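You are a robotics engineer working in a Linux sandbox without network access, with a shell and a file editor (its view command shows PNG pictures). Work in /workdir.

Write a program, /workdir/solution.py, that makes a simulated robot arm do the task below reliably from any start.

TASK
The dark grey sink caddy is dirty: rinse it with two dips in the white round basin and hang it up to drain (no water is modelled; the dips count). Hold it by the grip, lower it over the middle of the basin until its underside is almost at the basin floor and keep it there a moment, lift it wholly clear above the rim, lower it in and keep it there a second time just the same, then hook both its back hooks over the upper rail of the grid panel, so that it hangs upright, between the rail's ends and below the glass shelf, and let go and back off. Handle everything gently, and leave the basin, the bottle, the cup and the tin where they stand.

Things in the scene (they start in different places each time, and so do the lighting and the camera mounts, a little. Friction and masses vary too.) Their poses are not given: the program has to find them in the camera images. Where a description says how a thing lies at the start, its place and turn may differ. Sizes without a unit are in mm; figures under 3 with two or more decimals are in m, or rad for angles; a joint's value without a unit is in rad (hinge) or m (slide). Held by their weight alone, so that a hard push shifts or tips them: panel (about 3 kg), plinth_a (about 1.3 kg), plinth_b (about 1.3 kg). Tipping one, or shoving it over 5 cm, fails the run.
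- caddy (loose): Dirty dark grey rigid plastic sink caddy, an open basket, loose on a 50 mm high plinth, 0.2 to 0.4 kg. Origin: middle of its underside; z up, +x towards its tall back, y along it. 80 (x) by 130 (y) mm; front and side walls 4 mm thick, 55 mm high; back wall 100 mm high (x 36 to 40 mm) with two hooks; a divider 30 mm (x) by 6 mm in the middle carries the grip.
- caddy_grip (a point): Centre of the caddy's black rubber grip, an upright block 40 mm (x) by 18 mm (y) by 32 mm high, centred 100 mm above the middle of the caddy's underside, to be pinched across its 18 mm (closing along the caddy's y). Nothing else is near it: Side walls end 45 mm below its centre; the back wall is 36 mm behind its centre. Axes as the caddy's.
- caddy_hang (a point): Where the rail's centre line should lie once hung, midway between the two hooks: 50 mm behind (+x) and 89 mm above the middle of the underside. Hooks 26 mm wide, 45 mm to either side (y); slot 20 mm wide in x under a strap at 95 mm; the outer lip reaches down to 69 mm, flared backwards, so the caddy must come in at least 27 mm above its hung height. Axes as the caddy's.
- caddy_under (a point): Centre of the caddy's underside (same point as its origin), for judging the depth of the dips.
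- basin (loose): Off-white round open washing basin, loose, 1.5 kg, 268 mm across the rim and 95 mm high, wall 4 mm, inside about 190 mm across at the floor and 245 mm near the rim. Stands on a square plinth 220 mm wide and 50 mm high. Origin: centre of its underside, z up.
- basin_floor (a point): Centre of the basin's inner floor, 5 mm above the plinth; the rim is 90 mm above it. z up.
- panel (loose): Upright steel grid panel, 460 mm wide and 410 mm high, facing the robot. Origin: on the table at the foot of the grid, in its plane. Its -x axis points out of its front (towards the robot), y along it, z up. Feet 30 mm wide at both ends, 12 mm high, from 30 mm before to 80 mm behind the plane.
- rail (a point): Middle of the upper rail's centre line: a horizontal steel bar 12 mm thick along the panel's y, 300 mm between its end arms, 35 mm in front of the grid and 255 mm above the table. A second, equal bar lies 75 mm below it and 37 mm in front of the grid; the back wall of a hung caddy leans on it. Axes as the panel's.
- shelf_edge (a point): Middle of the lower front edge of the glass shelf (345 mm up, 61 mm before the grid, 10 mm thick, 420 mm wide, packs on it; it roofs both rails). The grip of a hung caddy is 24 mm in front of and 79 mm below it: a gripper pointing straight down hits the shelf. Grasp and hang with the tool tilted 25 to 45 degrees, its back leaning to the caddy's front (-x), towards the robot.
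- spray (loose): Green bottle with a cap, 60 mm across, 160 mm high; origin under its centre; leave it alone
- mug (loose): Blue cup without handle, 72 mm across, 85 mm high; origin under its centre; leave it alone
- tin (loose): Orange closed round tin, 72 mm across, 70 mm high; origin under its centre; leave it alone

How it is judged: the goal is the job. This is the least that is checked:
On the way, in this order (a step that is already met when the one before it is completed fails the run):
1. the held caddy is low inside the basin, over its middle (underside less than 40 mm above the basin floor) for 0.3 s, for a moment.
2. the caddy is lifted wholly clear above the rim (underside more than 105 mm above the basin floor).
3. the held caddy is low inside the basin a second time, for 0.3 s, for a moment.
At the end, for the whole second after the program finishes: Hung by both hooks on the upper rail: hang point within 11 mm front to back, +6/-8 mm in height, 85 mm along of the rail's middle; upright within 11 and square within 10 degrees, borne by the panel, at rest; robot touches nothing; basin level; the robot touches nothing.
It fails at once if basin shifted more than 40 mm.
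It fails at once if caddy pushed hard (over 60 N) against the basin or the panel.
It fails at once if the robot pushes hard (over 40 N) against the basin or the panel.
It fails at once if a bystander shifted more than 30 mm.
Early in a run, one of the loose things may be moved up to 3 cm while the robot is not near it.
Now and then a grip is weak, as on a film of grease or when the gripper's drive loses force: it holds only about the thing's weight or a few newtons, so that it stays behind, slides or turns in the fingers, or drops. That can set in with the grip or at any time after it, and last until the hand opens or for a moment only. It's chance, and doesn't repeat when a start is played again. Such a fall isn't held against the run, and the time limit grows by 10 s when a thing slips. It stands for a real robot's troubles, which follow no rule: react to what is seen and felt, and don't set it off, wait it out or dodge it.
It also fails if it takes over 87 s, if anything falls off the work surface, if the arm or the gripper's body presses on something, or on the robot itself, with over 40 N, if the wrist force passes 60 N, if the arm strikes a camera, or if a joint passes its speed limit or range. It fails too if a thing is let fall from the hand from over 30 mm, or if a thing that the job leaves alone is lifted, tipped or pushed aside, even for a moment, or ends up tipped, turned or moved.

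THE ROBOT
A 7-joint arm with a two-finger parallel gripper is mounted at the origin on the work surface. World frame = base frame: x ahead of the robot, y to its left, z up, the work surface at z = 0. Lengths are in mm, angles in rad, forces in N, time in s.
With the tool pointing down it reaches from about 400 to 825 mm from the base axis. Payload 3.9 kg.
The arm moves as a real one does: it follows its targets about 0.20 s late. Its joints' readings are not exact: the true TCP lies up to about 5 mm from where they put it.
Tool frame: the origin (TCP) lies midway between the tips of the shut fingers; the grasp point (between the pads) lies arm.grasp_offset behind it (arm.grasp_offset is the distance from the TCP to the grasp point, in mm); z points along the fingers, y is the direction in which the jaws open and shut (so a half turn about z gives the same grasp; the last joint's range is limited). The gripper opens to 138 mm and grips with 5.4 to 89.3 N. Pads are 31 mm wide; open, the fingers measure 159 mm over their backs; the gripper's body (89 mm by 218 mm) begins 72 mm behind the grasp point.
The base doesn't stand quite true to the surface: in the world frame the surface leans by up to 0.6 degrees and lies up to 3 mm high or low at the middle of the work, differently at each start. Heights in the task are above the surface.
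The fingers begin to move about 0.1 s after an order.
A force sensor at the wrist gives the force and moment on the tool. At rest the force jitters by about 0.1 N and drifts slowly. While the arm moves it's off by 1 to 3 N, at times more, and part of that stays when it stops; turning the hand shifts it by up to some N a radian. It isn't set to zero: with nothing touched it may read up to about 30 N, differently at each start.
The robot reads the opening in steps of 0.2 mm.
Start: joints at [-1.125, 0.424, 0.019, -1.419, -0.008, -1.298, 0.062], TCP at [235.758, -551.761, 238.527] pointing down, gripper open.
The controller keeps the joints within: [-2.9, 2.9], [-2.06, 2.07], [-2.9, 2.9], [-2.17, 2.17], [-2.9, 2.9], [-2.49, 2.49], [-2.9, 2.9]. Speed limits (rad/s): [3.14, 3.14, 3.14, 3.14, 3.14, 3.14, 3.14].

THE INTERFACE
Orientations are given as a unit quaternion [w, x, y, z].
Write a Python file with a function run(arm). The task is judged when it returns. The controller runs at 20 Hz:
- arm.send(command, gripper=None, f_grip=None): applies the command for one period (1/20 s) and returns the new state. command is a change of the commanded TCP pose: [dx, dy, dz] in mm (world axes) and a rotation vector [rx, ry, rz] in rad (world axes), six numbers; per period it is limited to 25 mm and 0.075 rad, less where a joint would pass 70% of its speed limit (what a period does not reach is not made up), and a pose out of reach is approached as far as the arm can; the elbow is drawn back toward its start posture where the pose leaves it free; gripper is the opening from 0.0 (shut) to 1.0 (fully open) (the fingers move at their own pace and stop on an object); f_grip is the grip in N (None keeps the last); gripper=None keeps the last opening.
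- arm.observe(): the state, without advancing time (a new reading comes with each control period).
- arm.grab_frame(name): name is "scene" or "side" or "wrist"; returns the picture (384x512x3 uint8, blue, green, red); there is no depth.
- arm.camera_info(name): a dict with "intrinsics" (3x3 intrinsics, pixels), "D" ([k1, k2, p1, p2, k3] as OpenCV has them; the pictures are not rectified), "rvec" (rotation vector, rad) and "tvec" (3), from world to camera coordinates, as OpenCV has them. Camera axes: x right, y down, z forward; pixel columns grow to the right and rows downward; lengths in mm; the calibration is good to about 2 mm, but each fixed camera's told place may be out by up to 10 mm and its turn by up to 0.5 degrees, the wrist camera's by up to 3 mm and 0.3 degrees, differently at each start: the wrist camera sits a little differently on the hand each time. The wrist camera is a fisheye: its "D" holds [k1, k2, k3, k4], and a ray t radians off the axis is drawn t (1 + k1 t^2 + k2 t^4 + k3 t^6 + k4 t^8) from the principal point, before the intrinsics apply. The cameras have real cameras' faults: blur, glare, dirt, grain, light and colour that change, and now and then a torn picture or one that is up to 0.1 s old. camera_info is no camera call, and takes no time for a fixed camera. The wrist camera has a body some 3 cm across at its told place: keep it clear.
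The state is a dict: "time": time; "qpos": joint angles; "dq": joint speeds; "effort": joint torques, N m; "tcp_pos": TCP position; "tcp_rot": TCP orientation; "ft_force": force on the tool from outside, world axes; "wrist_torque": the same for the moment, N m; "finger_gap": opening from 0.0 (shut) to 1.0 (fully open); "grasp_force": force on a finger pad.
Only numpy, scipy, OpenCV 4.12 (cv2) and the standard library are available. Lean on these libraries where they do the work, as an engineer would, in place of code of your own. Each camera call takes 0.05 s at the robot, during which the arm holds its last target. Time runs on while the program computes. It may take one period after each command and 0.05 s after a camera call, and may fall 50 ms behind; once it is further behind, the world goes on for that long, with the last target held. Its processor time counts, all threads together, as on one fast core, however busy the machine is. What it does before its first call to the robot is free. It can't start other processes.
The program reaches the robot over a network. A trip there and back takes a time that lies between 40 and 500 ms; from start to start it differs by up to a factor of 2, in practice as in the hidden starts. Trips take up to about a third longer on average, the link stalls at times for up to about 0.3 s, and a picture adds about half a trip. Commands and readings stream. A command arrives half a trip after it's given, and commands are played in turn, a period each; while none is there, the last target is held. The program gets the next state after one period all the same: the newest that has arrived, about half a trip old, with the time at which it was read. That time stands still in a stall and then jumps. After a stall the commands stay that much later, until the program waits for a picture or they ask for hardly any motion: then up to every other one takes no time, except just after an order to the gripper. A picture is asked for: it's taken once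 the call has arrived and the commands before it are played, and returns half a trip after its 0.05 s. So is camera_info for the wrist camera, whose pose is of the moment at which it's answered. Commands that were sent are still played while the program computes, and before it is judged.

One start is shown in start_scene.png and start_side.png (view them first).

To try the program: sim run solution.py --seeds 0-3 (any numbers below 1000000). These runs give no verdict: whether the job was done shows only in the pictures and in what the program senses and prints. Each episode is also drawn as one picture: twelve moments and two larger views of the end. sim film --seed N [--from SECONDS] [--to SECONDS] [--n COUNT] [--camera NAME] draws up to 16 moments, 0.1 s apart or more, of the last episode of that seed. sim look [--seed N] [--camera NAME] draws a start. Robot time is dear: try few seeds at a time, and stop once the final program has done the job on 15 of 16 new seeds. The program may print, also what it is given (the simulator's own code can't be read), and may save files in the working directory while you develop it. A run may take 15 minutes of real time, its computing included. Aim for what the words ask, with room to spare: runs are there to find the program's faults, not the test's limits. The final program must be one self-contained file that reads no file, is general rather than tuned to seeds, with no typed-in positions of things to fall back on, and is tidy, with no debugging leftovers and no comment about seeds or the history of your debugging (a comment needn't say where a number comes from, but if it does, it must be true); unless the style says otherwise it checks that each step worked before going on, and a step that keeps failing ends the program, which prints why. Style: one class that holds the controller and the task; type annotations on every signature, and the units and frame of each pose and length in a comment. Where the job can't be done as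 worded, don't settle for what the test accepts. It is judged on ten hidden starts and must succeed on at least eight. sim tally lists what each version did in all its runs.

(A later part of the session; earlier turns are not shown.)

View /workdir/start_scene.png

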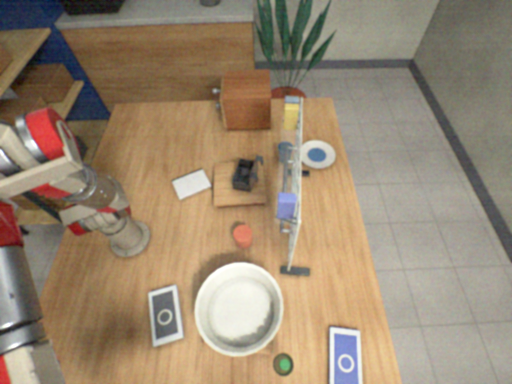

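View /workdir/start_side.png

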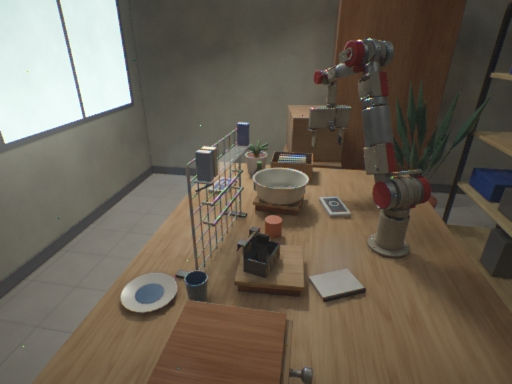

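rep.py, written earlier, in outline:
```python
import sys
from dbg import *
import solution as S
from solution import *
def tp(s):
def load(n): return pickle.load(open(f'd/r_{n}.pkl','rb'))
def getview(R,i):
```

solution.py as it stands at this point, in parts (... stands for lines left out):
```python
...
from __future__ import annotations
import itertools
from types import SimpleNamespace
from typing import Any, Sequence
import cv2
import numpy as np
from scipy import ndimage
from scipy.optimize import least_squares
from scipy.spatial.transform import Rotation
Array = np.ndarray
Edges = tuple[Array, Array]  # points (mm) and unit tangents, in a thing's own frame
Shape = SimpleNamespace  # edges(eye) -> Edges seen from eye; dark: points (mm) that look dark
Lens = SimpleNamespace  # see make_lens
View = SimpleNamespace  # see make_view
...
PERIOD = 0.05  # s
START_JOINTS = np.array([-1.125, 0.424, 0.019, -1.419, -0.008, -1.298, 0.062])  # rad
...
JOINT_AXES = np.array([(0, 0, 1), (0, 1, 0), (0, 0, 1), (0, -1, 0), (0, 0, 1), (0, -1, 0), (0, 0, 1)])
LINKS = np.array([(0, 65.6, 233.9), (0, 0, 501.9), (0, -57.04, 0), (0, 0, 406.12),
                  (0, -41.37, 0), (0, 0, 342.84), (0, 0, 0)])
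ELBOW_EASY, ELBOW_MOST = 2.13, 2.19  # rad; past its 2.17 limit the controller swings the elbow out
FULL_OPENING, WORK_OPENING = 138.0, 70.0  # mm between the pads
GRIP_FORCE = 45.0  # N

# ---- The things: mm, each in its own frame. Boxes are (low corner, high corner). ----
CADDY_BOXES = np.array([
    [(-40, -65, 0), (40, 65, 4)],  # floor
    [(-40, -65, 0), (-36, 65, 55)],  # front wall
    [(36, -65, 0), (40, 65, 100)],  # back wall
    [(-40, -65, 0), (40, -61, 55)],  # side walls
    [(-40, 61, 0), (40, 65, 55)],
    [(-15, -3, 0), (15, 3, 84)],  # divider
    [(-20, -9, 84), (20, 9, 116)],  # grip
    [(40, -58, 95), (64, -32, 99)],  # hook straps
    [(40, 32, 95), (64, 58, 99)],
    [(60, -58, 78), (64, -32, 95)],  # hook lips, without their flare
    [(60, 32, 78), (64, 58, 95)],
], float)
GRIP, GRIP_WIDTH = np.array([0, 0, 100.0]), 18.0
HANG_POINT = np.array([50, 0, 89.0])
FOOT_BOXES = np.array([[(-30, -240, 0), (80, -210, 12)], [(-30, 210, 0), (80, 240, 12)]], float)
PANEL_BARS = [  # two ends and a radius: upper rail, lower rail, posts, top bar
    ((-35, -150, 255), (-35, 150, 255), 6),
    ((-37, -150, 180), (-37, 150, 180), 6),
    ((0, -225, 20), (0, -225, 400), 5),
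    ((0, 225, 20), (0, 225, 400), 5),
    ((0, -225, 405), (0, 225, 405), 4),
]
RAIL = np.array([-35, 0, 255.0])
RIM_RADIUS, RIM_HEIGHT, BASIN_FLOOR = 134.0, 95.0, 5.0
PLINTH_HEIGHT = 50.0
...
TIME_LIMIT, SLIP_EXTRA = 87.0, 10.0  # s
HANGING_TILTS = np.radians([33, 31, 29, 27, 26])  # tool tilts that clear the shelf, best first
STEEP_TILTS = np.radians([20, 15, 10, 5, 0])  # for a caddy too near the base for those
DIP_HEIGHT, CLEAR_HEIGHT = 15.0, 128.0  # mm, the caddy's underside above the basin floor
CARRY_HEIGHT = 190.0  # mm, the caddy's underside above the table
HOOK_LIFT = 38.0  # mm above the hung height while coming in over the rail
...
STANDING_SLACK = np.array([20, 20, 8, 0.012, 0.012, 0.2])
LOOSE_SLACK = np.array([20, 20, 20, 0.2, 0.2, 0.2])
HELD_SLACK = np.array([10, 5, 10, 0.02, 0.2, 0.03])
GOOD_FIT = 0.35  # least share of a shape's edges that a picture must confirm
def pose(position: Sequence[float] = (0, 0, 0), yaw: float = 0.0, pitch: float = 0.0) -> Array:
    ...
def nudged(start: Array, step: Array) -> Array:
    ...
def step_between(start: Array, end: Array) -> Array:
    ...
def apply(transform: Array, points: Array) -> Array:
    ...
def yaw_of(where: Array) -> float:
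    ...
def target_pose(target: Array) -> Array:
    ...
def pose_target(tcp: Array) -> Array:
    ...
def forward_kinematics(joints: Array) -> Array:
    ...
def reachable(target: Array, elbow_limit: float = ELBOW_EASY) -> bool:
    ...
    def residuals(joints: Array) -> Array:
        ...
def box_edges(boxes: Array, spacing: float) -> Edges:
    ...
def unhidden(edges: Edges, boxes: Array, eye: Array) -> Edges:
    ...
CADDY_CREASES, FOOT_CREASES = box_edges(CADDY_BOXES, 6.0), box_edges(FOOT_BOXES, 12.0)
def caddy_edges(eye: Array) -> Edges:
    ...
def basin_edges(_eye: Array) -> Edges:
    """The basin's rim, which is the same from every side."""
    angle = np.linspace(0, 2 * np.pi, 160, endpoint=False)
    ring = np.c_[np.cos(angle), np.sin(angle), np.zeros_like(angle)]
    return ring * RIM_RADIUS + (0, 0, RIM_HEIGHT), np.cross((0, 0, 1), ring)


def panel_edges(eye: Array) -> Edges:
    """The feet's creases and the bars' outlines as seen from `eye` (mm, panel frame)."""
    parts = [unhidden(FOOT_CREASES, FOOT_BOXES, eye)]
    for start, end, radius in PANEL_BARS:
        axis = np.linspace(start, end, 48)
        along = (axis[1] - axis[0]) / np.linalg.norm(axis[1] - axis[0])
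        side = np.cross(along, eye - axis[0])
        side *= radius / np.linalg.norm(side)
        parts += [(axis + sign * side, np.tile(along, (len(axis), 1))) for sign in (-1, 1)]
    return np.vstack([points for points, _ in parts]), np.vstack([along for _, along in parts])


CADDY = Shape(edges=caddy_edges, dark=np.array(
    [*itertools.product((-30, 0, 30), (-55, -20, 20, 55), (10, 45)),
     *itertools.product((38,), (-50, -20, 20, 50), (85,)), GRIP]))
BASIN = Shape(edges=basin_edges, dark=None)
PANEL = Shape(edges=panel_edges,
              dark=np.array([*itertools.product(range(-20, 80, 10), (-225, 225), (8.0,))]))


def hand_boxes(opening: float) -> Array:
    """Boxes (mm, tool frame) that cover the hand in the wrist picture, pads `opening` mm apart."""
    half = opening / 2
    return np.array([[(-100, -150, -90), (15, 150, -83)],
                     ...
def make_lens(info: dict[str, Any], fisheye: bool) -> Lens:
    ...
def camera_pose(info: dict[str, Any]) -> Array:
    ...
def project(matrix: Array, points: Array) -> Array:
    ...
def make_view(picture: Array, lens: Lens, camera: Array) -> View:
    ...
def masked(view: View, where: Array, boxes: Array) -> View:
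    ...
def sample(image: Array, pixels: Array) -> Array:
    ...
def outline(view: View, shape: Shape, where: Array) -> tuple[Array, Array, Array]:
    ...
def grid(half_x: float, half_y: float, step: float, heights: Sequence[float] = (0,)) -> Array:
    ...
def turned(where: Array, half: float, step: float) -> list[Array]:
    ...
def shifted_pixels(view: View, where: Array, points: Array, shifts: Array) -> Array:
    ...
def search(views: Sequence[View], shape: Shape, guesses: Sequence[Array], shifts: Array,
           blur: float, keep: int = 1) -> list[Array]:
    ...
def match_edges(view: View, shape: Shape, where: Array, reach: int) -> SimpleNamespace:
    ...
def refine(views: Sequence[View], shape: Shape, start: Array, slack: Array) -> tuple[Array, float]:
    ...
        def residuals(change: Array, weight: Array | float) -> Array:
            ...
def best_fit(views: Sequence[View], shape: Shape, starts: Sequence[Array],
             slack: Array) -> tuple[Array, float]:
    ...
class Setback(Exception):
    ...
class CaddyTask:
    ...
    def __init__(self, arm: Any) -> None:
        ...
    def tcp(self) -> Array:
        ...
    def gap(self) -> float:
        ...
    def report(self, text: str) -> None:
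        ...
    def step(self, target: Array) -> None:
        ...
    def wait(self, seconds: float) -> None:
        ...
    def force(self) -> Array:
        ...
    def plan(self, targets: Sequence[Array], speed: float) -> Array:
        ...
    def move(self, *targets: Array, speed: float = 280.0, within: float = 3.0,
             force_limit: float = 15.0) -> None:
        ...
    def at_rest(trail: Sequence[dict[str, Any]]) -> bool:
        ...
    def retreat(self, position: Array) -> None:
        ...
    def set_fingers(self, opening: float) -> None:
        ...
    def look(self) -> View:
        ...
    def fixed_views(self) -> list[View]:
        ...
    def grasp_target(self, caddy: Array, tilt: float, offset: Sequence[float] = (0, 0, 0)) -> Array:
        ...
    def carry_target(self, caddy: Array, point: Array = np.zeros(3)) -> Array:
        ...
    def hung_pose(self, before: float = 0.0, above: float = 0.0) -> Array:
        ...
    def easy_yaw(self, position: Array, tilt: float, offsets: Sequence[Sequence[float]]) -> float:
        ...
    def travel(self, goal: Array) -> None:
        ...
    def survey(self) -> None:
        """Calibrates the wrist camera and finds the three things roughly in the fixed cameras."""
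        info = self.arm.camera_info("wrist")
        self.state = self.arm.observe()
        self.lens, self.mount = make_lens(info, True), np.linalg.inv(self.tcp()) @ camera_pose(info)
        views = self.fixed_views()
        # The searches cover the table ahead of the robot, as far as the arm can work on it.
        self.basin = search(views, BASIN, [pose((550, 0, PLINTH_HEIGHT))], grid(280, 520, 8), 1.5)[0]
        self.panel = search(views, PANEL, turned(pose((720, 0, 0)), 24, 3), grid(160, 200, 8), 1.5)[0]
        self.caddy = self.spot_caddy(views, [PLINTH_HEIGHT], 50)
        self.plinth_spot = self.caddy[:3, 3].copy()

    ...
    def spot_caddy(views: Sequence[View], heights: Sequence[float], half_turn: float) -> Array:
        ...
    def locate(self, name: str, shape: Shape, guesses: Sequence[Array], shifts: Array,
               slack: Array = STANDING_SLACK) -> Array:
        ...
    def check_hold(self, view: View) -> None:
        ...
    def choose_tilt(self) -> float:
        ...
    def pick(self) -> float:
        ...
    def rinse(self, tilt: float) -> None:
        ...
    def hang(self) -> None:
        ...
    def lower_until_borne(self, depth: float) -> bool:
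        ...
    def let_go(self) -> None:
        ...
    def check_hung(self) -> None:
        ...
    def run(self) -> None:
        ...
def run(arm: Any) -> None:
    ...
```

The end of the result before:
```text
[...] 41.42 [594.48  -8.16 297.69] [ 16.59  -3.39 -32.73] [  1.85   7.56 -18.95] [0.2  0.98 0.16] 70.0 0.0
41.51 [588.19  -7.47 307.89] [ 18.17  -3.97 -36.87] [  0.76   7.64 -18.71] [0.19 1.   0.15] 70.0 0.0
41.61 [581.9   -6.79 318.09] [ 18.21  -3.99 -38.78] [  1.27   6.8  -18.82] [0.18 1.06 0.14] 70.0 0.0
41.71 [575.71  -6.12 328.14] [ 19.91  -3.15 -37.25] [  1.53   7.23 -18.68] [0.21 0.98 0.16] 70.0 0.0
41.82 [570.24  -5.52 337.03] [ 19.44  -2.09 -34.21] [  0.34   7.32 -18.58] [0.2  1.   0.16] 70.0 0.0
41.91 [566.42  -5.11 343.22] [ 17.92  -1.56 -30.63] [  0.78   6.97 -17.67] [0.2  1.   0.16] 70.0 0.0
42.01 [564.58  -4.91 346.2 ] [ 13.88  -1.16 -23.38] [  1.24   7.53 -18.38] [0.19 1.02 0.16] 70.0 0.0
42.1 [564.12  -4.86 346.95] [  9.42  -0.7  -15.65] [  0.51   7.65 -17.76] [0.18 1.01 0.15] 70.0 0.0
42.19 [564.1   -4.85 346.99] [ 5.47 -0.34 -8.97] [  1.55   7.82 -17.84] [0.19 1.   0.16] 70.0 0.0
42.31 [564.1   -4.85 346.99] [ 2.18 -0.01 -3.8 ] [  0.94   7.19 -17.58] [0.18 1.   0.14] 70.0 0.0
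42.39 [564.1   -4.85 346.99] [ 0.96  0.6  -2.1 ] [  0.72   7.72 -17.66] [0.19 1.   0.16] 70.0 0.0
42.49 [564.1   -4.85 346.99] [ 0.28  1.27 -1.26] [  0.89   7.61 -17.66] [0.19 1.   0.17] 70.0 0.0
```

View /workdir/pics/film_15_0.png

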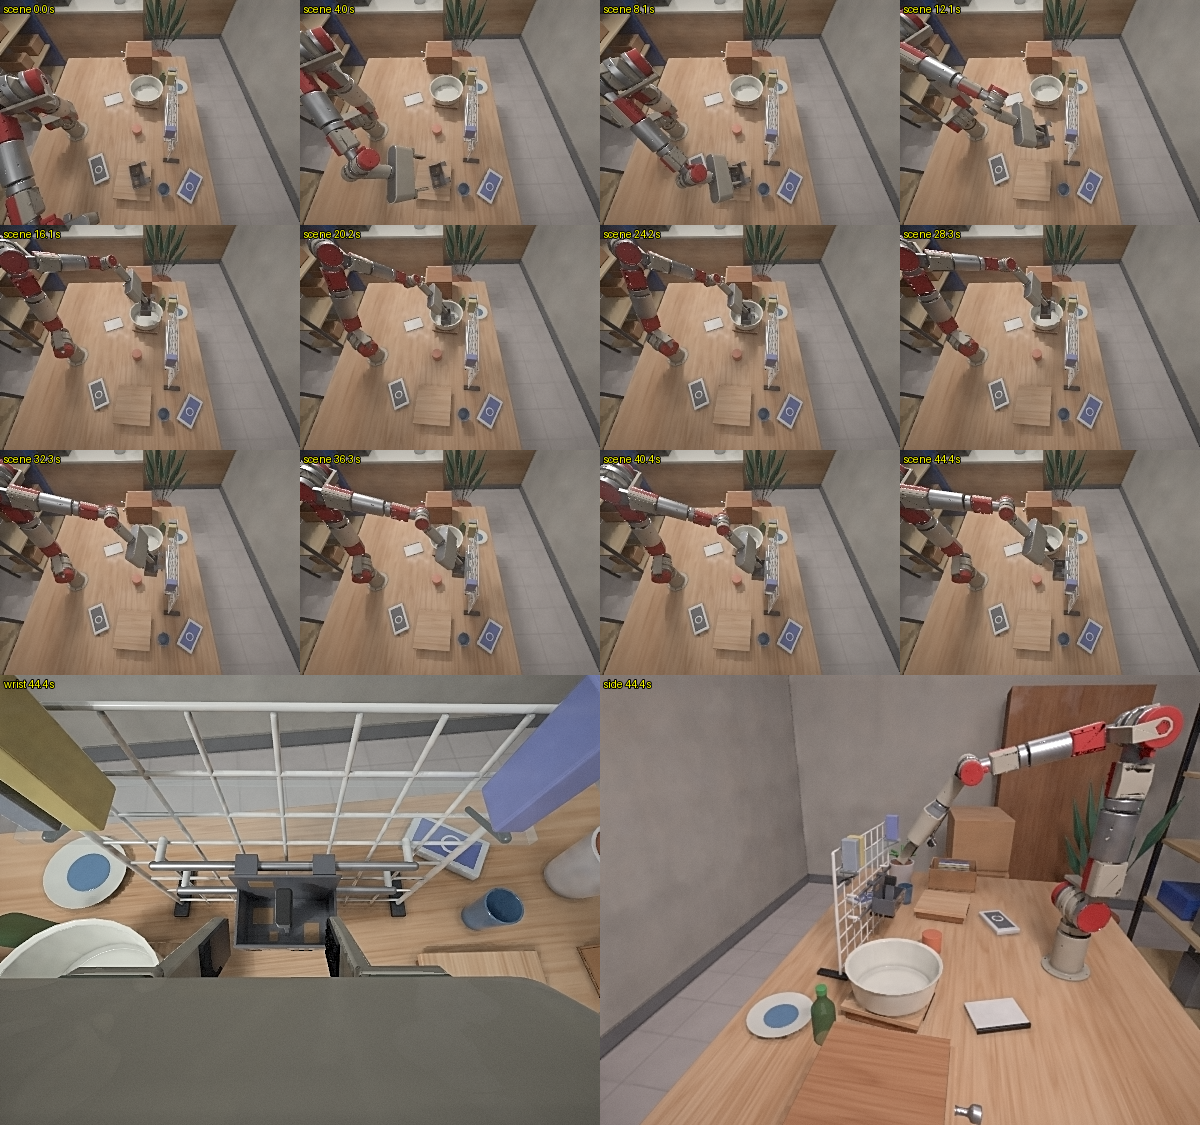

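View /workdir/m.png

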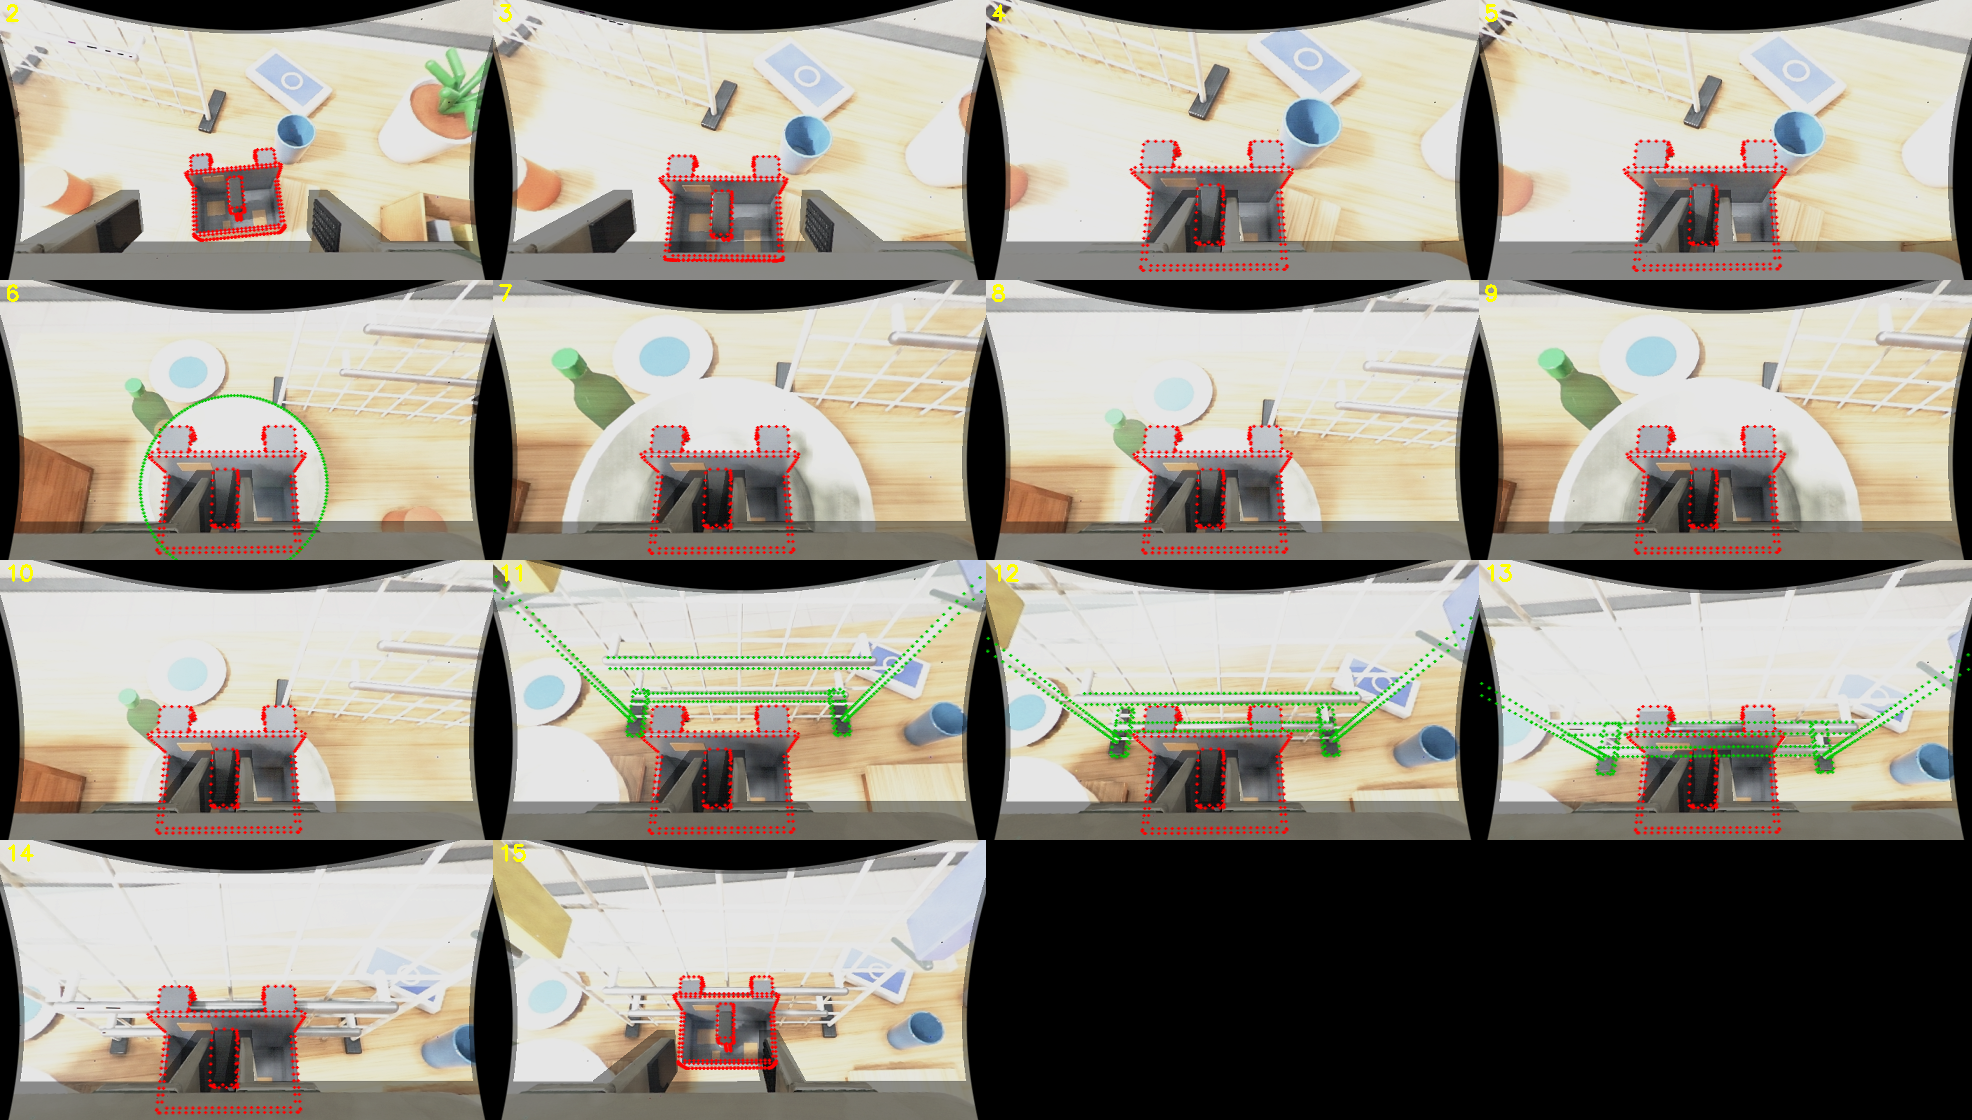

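```bash
cd /workdir; cat > cal.py <<'E'
from rep import *
log,sh=pickle.load(open('d/p1.pkl','rb'))
L=make_lens(sh[2][2],True)
W=[masked(make_view(s[1],L,camera_pose(s[2])),tp(s[3]),hand_boxes(138)) for s in sh[4:10]]
for w,s in zip(W,sh[4:10]): w.colour=cv2.remap(s[1],*L.maps,cv2.INTER_LINEAR).astype(np.float32)
R=load('26a54')
for i in (11,12,13,14): W.append(masked(getview(R,i),bests(R,i)['CADDY'][0],CADDY_BOXES))
def setp(py,pr,fy):
    S.FOOT_BOXES[:]=[[(-30,-fy-15,0),(80,-fy+15,12)],[(-30,fy-15,0),(80,fy+15,12)]];S.FOOT_CREASES=box_edges(S.FOOT_BOXES,12.)
    S.PANEL_BARS[2]=((0,-py,20),(0,-py,400),pr);S.PANEL_BARS[3]=((0,py,20),(0,py,400),pr)
p0=pose((694,-19,0),np.radians(-5.8))
for py,pr,fy in [(225,5,225),(227,5,227),(230,5,230),(230,4,230),(230,6,230),(230,5,225),(232,5,232)]:
    setp(py,pr,fy);r=[]
    for w in W:
        p,q=best_fit([w],PANEL,search([w],PANEL,turned(p0,1,1),grid(6,6,2,(-4,0,4)),2.5,3),STANDING_SLACK);r.append(np.r_[apply(p,RAIL),q])
    r=np.array(r);print(py,pr,fy,'q',r[:,3].mean().round(3),'\n x',r[:,0],'\n z',r[:,2])
setp(230,5,230)
ims=[]
for i in (1,3):
    p,q=refine([W[i]],PANEL,p0,STANDING_SLACK);p,q=refine([W[i]],PANEL,p,STANDING_SLACK)
    yy,zz=np.meshgrid(np.arange(260,-260,-.6),np.arange(430,-10,-.6));P=np.stack([0*yy,yy,zz],-1)
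    im=sample(W[i].colour,project(W[i].matrix@p,P.reshape(-1,3)).reshape(*yy.shape,2));im=((im-110)*3.3).clip(0,255).astype(np.uint8)
    for y in range(-250,251,50): cv2.putText(im,'|%d'%y,(int((260-y)/.6)-2,int(130/.6)),0,.4,(0,0,255))
    for z in range(0,430,25): cv2.putText(im,'_%d'%z,(380,int((430-z)/.6)),0,.4,(255,0,0))
    ims.append(im)
tile(ims,2)
E
python3 cal.py
```

View /workdir/m.png

```text
225 5 225 q 0.575 
 x [661.33 660.77 660.61 659.41 653.16 662.47 656.54 659.98 660.82 663.44] 
 z [254.19 254.8  260.09 257.38 257.78 255.61 259.5  257.64 257.2  253.41]
227 5 227 q 0.584 
 x [657.46 663.04 660.45 661.95 652.24 665.13 659.37 661.42 659.88 661.61] 
 z [257.38 252.83 261.95 253.91 259.14 251.53 258.02 254.98 255.03 253.23]
230 5 230 q 0.596 
 x [661.38 666.22 663.11 665.86 653.68 663.52 662.03 663.66 662.14 663.06] 
 z [253.58 249.98 255.05 248.71 255.13 253.45 254.97 250.86 255.22 250.55]
230 4 230 q 0.576 
 x [663.76 664.83 663.07 664.49 652.54 662.39 659.32 662.77 661.73 662.02] 
 z [251.39 251.44 255.68 250.58 249.76 255.25 256.94 252.79 255.52 252.3 ]
230 6 230 q 0.585 
 x [661.78 667.02 663.3  666.52 654.36 663.19 662.26 664.63 660.43 661.8 ] 
 z [253.33 249.23 254.21 247.71 253.61 254.32 255.24 249.1  254.65 255.62]
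230 5 225 q 0.584 
 x [660.84 666.18 662.17 660.13 655.08 664.99 661.78 661.36 661.7  661.39] 
 z [254.14 250.01 258.8  256.46 251.76 251.35 255.64 256.01 255.86 256.03]
232 5 232 q 0.599 
 x [664.19 661.92 664.54 667.79 655.78 664.52 663.71 664.92 659.47 663.4 ] 
 z [250.93 254.41 251.92 246.46 250.42 251.61 253.16 248.58 256.41 250.78]
```

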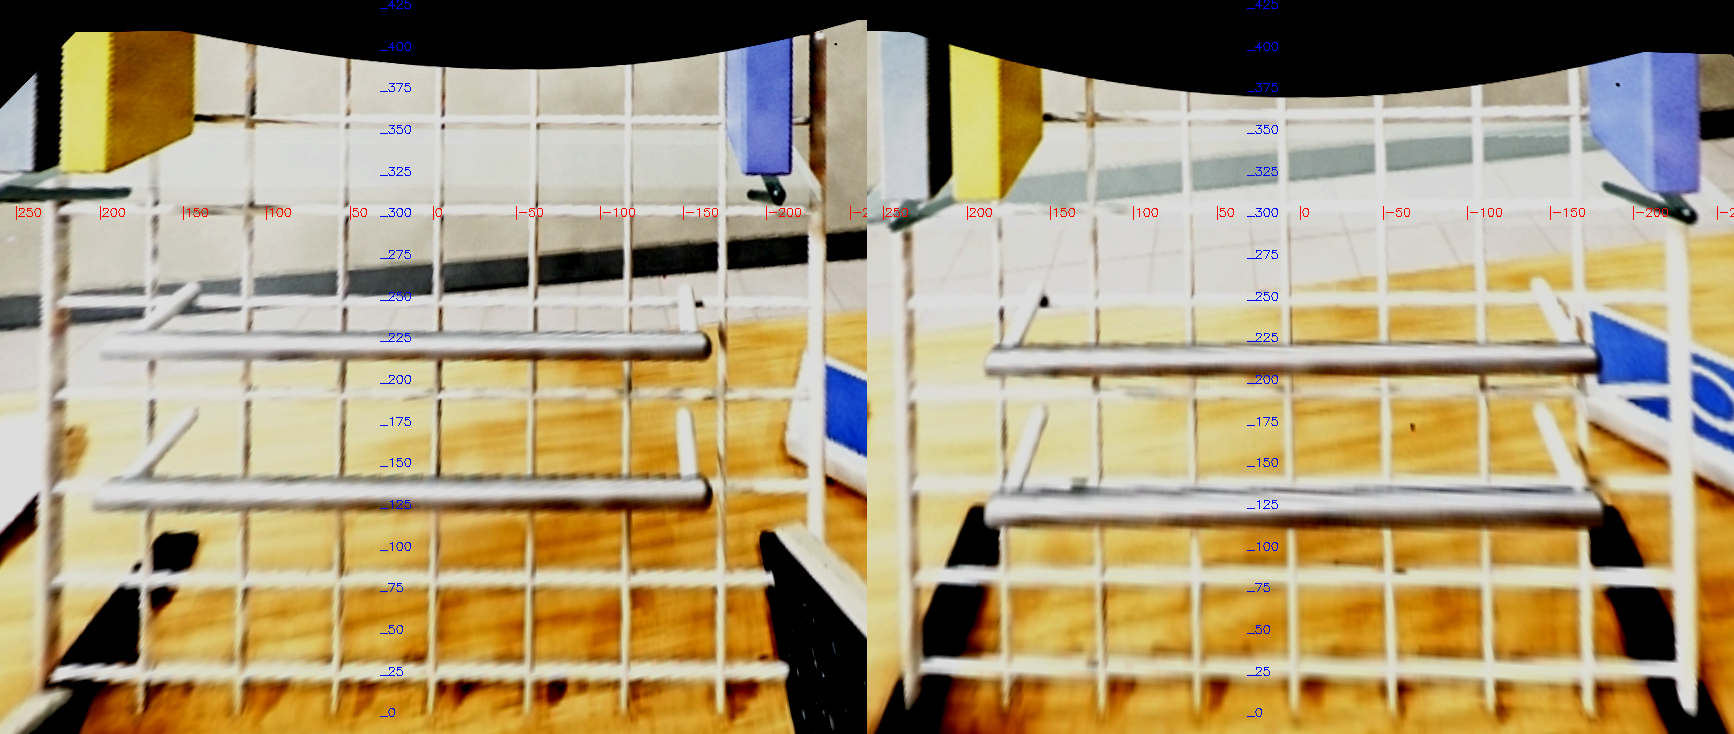

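```bash
cd /workdir; python3 - <<'E'
s=open('solution.py').read()
def rp(a,b):
    global s
    assert s.count(a)==1,a
    s=s.replace(a,b)
rp('''    [(-40, -65, 0), (40, 65, 4)],  # floor''','''    [(-36, -61, 0), (36, 61, 4)],  # floor''')
rp('''    [(-40, -65, 0), (40, -61, 55)],  # side walls
    [(-40, 61, 0), (40, 65, 55)],
    [(-15, -3, 0), (15, 3, 84)],''','''    [(-36, -65, 0), (36, -61, 55)],  # side walls
    [(-36, 61, 0), (36, 65, 55)],
    [(-15, -3, 4), (15, 3, 84)],''')
a=s.index("FOOT_BOXES = ");b=s.index("RAIL = np")
s=s[:a]+'''FOOT_BOXES = np.array([[(-30, -245, 0), (80, -215, 12)], [(-30, 215, 0), (80, 245, 12)]], float)
FRAME_BARS = [  # two ends and a radius: upper rail, lower rail, posts, top bar
    ((-35, -150, 255), (-35, 150, 255), 6),
    ((-37, -150, 180), (-37, 150, 180), 6),
    ((0, -230, 20), (0, -230, 400), 5),
    ((0, 230, 20), (0, 230, 400), 5),
    ((0, -230, 410), (0, 230, 410), 4),
]
GRID_BARS = [  # the wires, as measured in wrist pictures
    *(((0, y, 20), (0, y, 400), 2.2) for y in 57.5 * np.arange(-3, 4)),
    *(((0, -220, z), (0, 220, z), 2.2) for z in range(25, 400, 55)),
]
'''+s[b:]
a=s.index("def panel_edges");b=s.index("CADDY = Shape")
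s=s[:a]+'''def bar_edges(bars: Sequence[tuple], count: int, eye: Array) -> list[Edges]:
    """`count` samples on each outline of round bars seen from `eye` (mm, the bars' frame)."""
    starts, ends, radii = (np.array(column, float) for column in zip(*bars))
    along = (ends - starts) / np.linalg.norm(ends - starts, axis=1, keepdims=True)
    side = np.cross(along, eye - starts)
    side *= (radii / np.linalg.norm(side, axis=1))[:, None]
    axes = np.linspace(starts, ends, count, axis=1)
    return [((axes + sign * side[:, None]).reshape(-1, 3), np.repeat(along, count, 0)) for sign in (-1, 1)]


def frame_edges(eye: Array) -> Edges:
    """The panel's feet, rails and frame as seen from `eye` (mm, panel frame)."""
    points, tangents = zip(unhidden(FOOT_CREASES, FOOT_BOXES, eye), *bar_edges(FRAME_BARS, 48, eye))
    return np.vstack(points), np.vstack(tangents)


def panel_edges(eye: Array) -> Edges:
    """The whole panel, wires included, as seen from `eye` (mm, panel frame)."""
    points, tangents = zip(frame_edges(eye), *bar_edges(GRID_BARS, 24, eye))
    return np.vstack(points), np.vstack(tangents)


'''+s[b:]
rp('''PANEL = Shape(edges=panel_edges,
              dark=np.array([*itertools.product(range(-20, 80, 10), (-225, 225), (8.0,))]))''','''FRAME = Shape(edges=frame_edges,
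              dark=np.array([*itertools.product(range(-20, 80, 10), (-230, 230), (8.0,))]))
PANEL = Shape(edges=panel_edges, dark=FRAME.dark)''')
rp("self.panel = search(views, PANEL,","self.panel = search(views, FRAME,")
open('solution.py','w').write(s)
E
cat > cal.py <<'E'
from rep import *
log,sh=pickle.load(open('d/p1.pkl','rb'))
L=make_lens(sh[2][2],True)
W=[masked(make_view(s[1],L,camera_pose(s[2])),tp(s[3]),hand_boxes(138)) for s in sh[4:8]]
R=load('26a54')
for i in (11,12,13,14,15): W.append(masked(getview(R,i),bests(R,i)['CADDY'][0],CADDY_BOXES))
p0=pose((694,-19,0),np.radians(-5.8))
G=list(S.GRID_BARS)
for nm,r,dx,dz in [('frame',0,0,0),('g',2.2,0,0),('g',1.8,0,0),('g',2.6,0,0),('g',2.2,0,2),('g',2.2,0,-2),('g',2.2,3,0),('g',2.2,-3,0)]:
    shp=FRAME if nm=='frame' else PANEL
    S.GRID_BARS[:]=[(np.add(a,(dx,0,dz)*np.array(i>6)),np.add(b,(dx,0,dz)*np.array(i>6)),r) for i,(a,b,_) in enumerate(G)];o=[]
    for w in [[w] for w in W]+[W[4:6],W[4:7]]:
        p,q=best_fit(w,shp,search(w,FRAME,turned(p0,1,1),grid(6,6,2),2.5,3),STANDING_SLACK);p,q=refine(w,shp,p,STANDING_SLACK);o.append(np.r_[apply(p,RAIL),q])
    o=np.array(o);print(nm,r,dx,dz,'q',o[:,3].mean().round(3),'\n x',o[:,0],'\n y',o[:,1],'\n z',o[:,2])
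for i in range(2,16):
    w=bests(R,i)['CADDY'][0];v=getview(R,i);p,q=refine([v],CADDY,w,HELD_SLACK);h=np.linalg.inv(tp(R['pics'][i]['state']))@p@pose(GRIP)
    print(i,show(p),round(q,2),h[:3,3],np.degrees(pose_target(np.linalg.inv(h))[3:]))
    if i in(3,4,7,14): globals().setdefault('ims',[]).append(draw(S,v,[(CADDY,p)],3,(335,270,290,180)))
tile(ims,2)
print([(round(s['time'],2),round(s['grasp_force'],1)) for c,s in R['states'] if 10.6<s['time']<11.1])
E
python3 cal.py
```

View /workdir/m.png

```text
frame 0 0 0 q 0.6 
 x [661.21 659.67 662.18 661.97 661.75 663.7  661.79 661.51 660.71 661.33 663.51] 
 y [-14.13 -12.3  -11.72  -9.19 -14.34 -18.56 -14.52 -12.73 -16.93 -14.46 -18.83] 
 z [253.73 256.38 258.74 254.65 255.77 250.68 256.04 256.28 253.03 256.17 251.61]
g 2.2 0 0 q 0.414 
 x [662.14 660.7  662.75 661.98 661.62 662.83 662.02 662.2  660.72 661.68 662.03] 
 y [-14.27 -13.07 -14.94 -10.11 -13.77 -14.65 -15.35 -15.29 -17.6  -14.15 -15.29] 
 z [252.77 255.21 256.53 254.49 255.99 253.16 254.85 253.68 253.99 255.52 254.96]
g 1.8 0 0 q 0.415 
 x [661.15 661.38 662.93 662.07 661.73 662.48 661.97 662.01 660.77 661.77 661.74] 
 y [-13.69 -13.08 -15.35 -10.73 -13.62 -15.52 -15.66 -15.6  -17.93 -13.83 -15.78] 
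 z [253.9  254.87 256.01 254.51 255.82 253.57 255.   254.14 253.8  255.53 255.38]
g 2.6 0 0 q 0.409 
 x [661.99 660.89 662.35 662.54 661.58 662.91 662.21 662.25 660.78 662.68 662.58] 
 y [-14.19 -13.09 -14.9   -9.79 -13.92 -14.82 -15.14 -15.04 -17.21 -14.32 -15.12] 
 z [252.78 254.89 257.56 253.57 255.99 253.02 254.51 253.47 253.98 254.17 254.19]
g 2.2 0 2 q 0.431 
 x [661.92 662.23 662.77 662.31 661.34 662.09 662.32 661.6  660.91 660.99 661.82] 
 y [-14.   -13.31 -15.1  -10.04 -13.64 -14.64 -15.59 -15.27 -17.25 -13.58 -15.13] 
 z [253.17 253.77 256.68 253.95 256.73 254.68 253.43 255.4  253.97 257.04 255.58]
g 2.2 0 -2 q 0.41 
 x [661.6  661.   662.69 662.2  662.31 663.09 661.83 662.53 660.48 661.87 661.89] 
 y [-14.2  -12.98 -14.76  -9.97 -14.1  -14.6  -15.27 -15.08 -17.94 -14.07 -15.2 ] 
 z [253.49 255.19 256.64 254.59 255.08 252.41 255.87 252.84 254.19 255.36 255.29]
g 2.2 3 0 q 0.448 
 x [661.9  662.77 663.34 662.48 661.82 663.23 662.32 661.79 661.12 661.55 661.93] 
 y [-14.01 -13.97 -15.2  -10.1  -13.89 -15.63 -15.16 -15.07 -16.94 -14.09 -15.08] 
 z [253.15 253.47 255.55 254.02 256.02 252.33 254.28 254.59 252.45 256.14 255.3 ]
g 2.2 -3 0 q 0.414 
 x [661.53 660.22 663.15 662.09 661.94 663.48 661.72 661.9  659.82 661.59 662.26] 
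 y [-14.15 -12.79 -15.15 -10.   -14.24 -15.93 -15.35 -15.19 -18.82 -14.19 -15.22] 
 z [253.74 256.16 255.85 254.74 255.7  251.62 256.28 254.6  255.37 255.92 254.72]
2 [ 469.71 -331.96   48.9    15.62    0.25    0.39] 0.75 [-19.95   3.89 113.17] [-5.57 33.23]
3 [ 469.79 -332.16   48.43   15.26   -0.09    0.68] 0.71 [-17.23   0.84  35.33] [ 0.37 32.6 ]
4 [ 469.93 -332.45   48.47   15.71    0.06    0.62] 0.72 [  1.05   1.18 -12.51] [-0.28 33.08]
5 [ 470.07 -333.28   73.7    15.71    0.11    0.61] 0.73 [  1.02   1.28 -12.57] [-0.31 33.14]
6 [469.73 302.61 192.16  -0.29   1.23   0.11] 0.74 [-3.95  1.4  -7.96] [-0.26 31.94]
7 [526.4  301.97  69.41  -0.36  -0.06  -0.02] 0.73 [-3.99  1.31 -8.64] [-0.05 31.67]
8 [528.85 303.64 183.38   0.06  -0.6    0.1 ] 0.73 [-4.09  1.22 -8.3 ] [-0.23 31.35]
9 [526.48 302.67  69.76  -0.27   0.43  -0.03] 0.73 [-3.84  1.25 -8.71] [-0.02 32.08]
10 [527.78 303.56 182.94   0.05   0.12   0.  ] 0.73 [-3.86  1.19 -8.44] [-0.22 32.04]
11 [517.17  18.77 204.16  -5.98  -0.3    0.28] 0.72 [-3.81  1.4  -8.82] [-0.33 31.57]
12 [561.81  -2.8  207.46  -6.07   0.43   0.31] 0.66 [-3.62  1.38 -9.04] [-0.36 32.29]
13 [599.   -10.38 205.34  -6.32  -0.17  -0.02] 0.69 [-3.81  0.97 -8.56] [-0.15 31.75]
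14 [609.21 -10.81 177.48  -6.15  -0.21  -0.14] 0.74 [-3.95  0.91 -8.28] [-0.07 31.58]
15 [614.43 -10.48 166.83  -5.93  -0.82   0.53] 0.52 [-0.11  1.43 93.79] [-0.22 30.95]
[(10.61, 44.9), (10.66, 44.9), (10.71, 44.9), (10.77, 44.9), (10.82, 44.9), (10.87, 18.6), (10.91, 14.4), (10.97, 45.0), (11.01, 45.0), (11.07, 45.0)]
```

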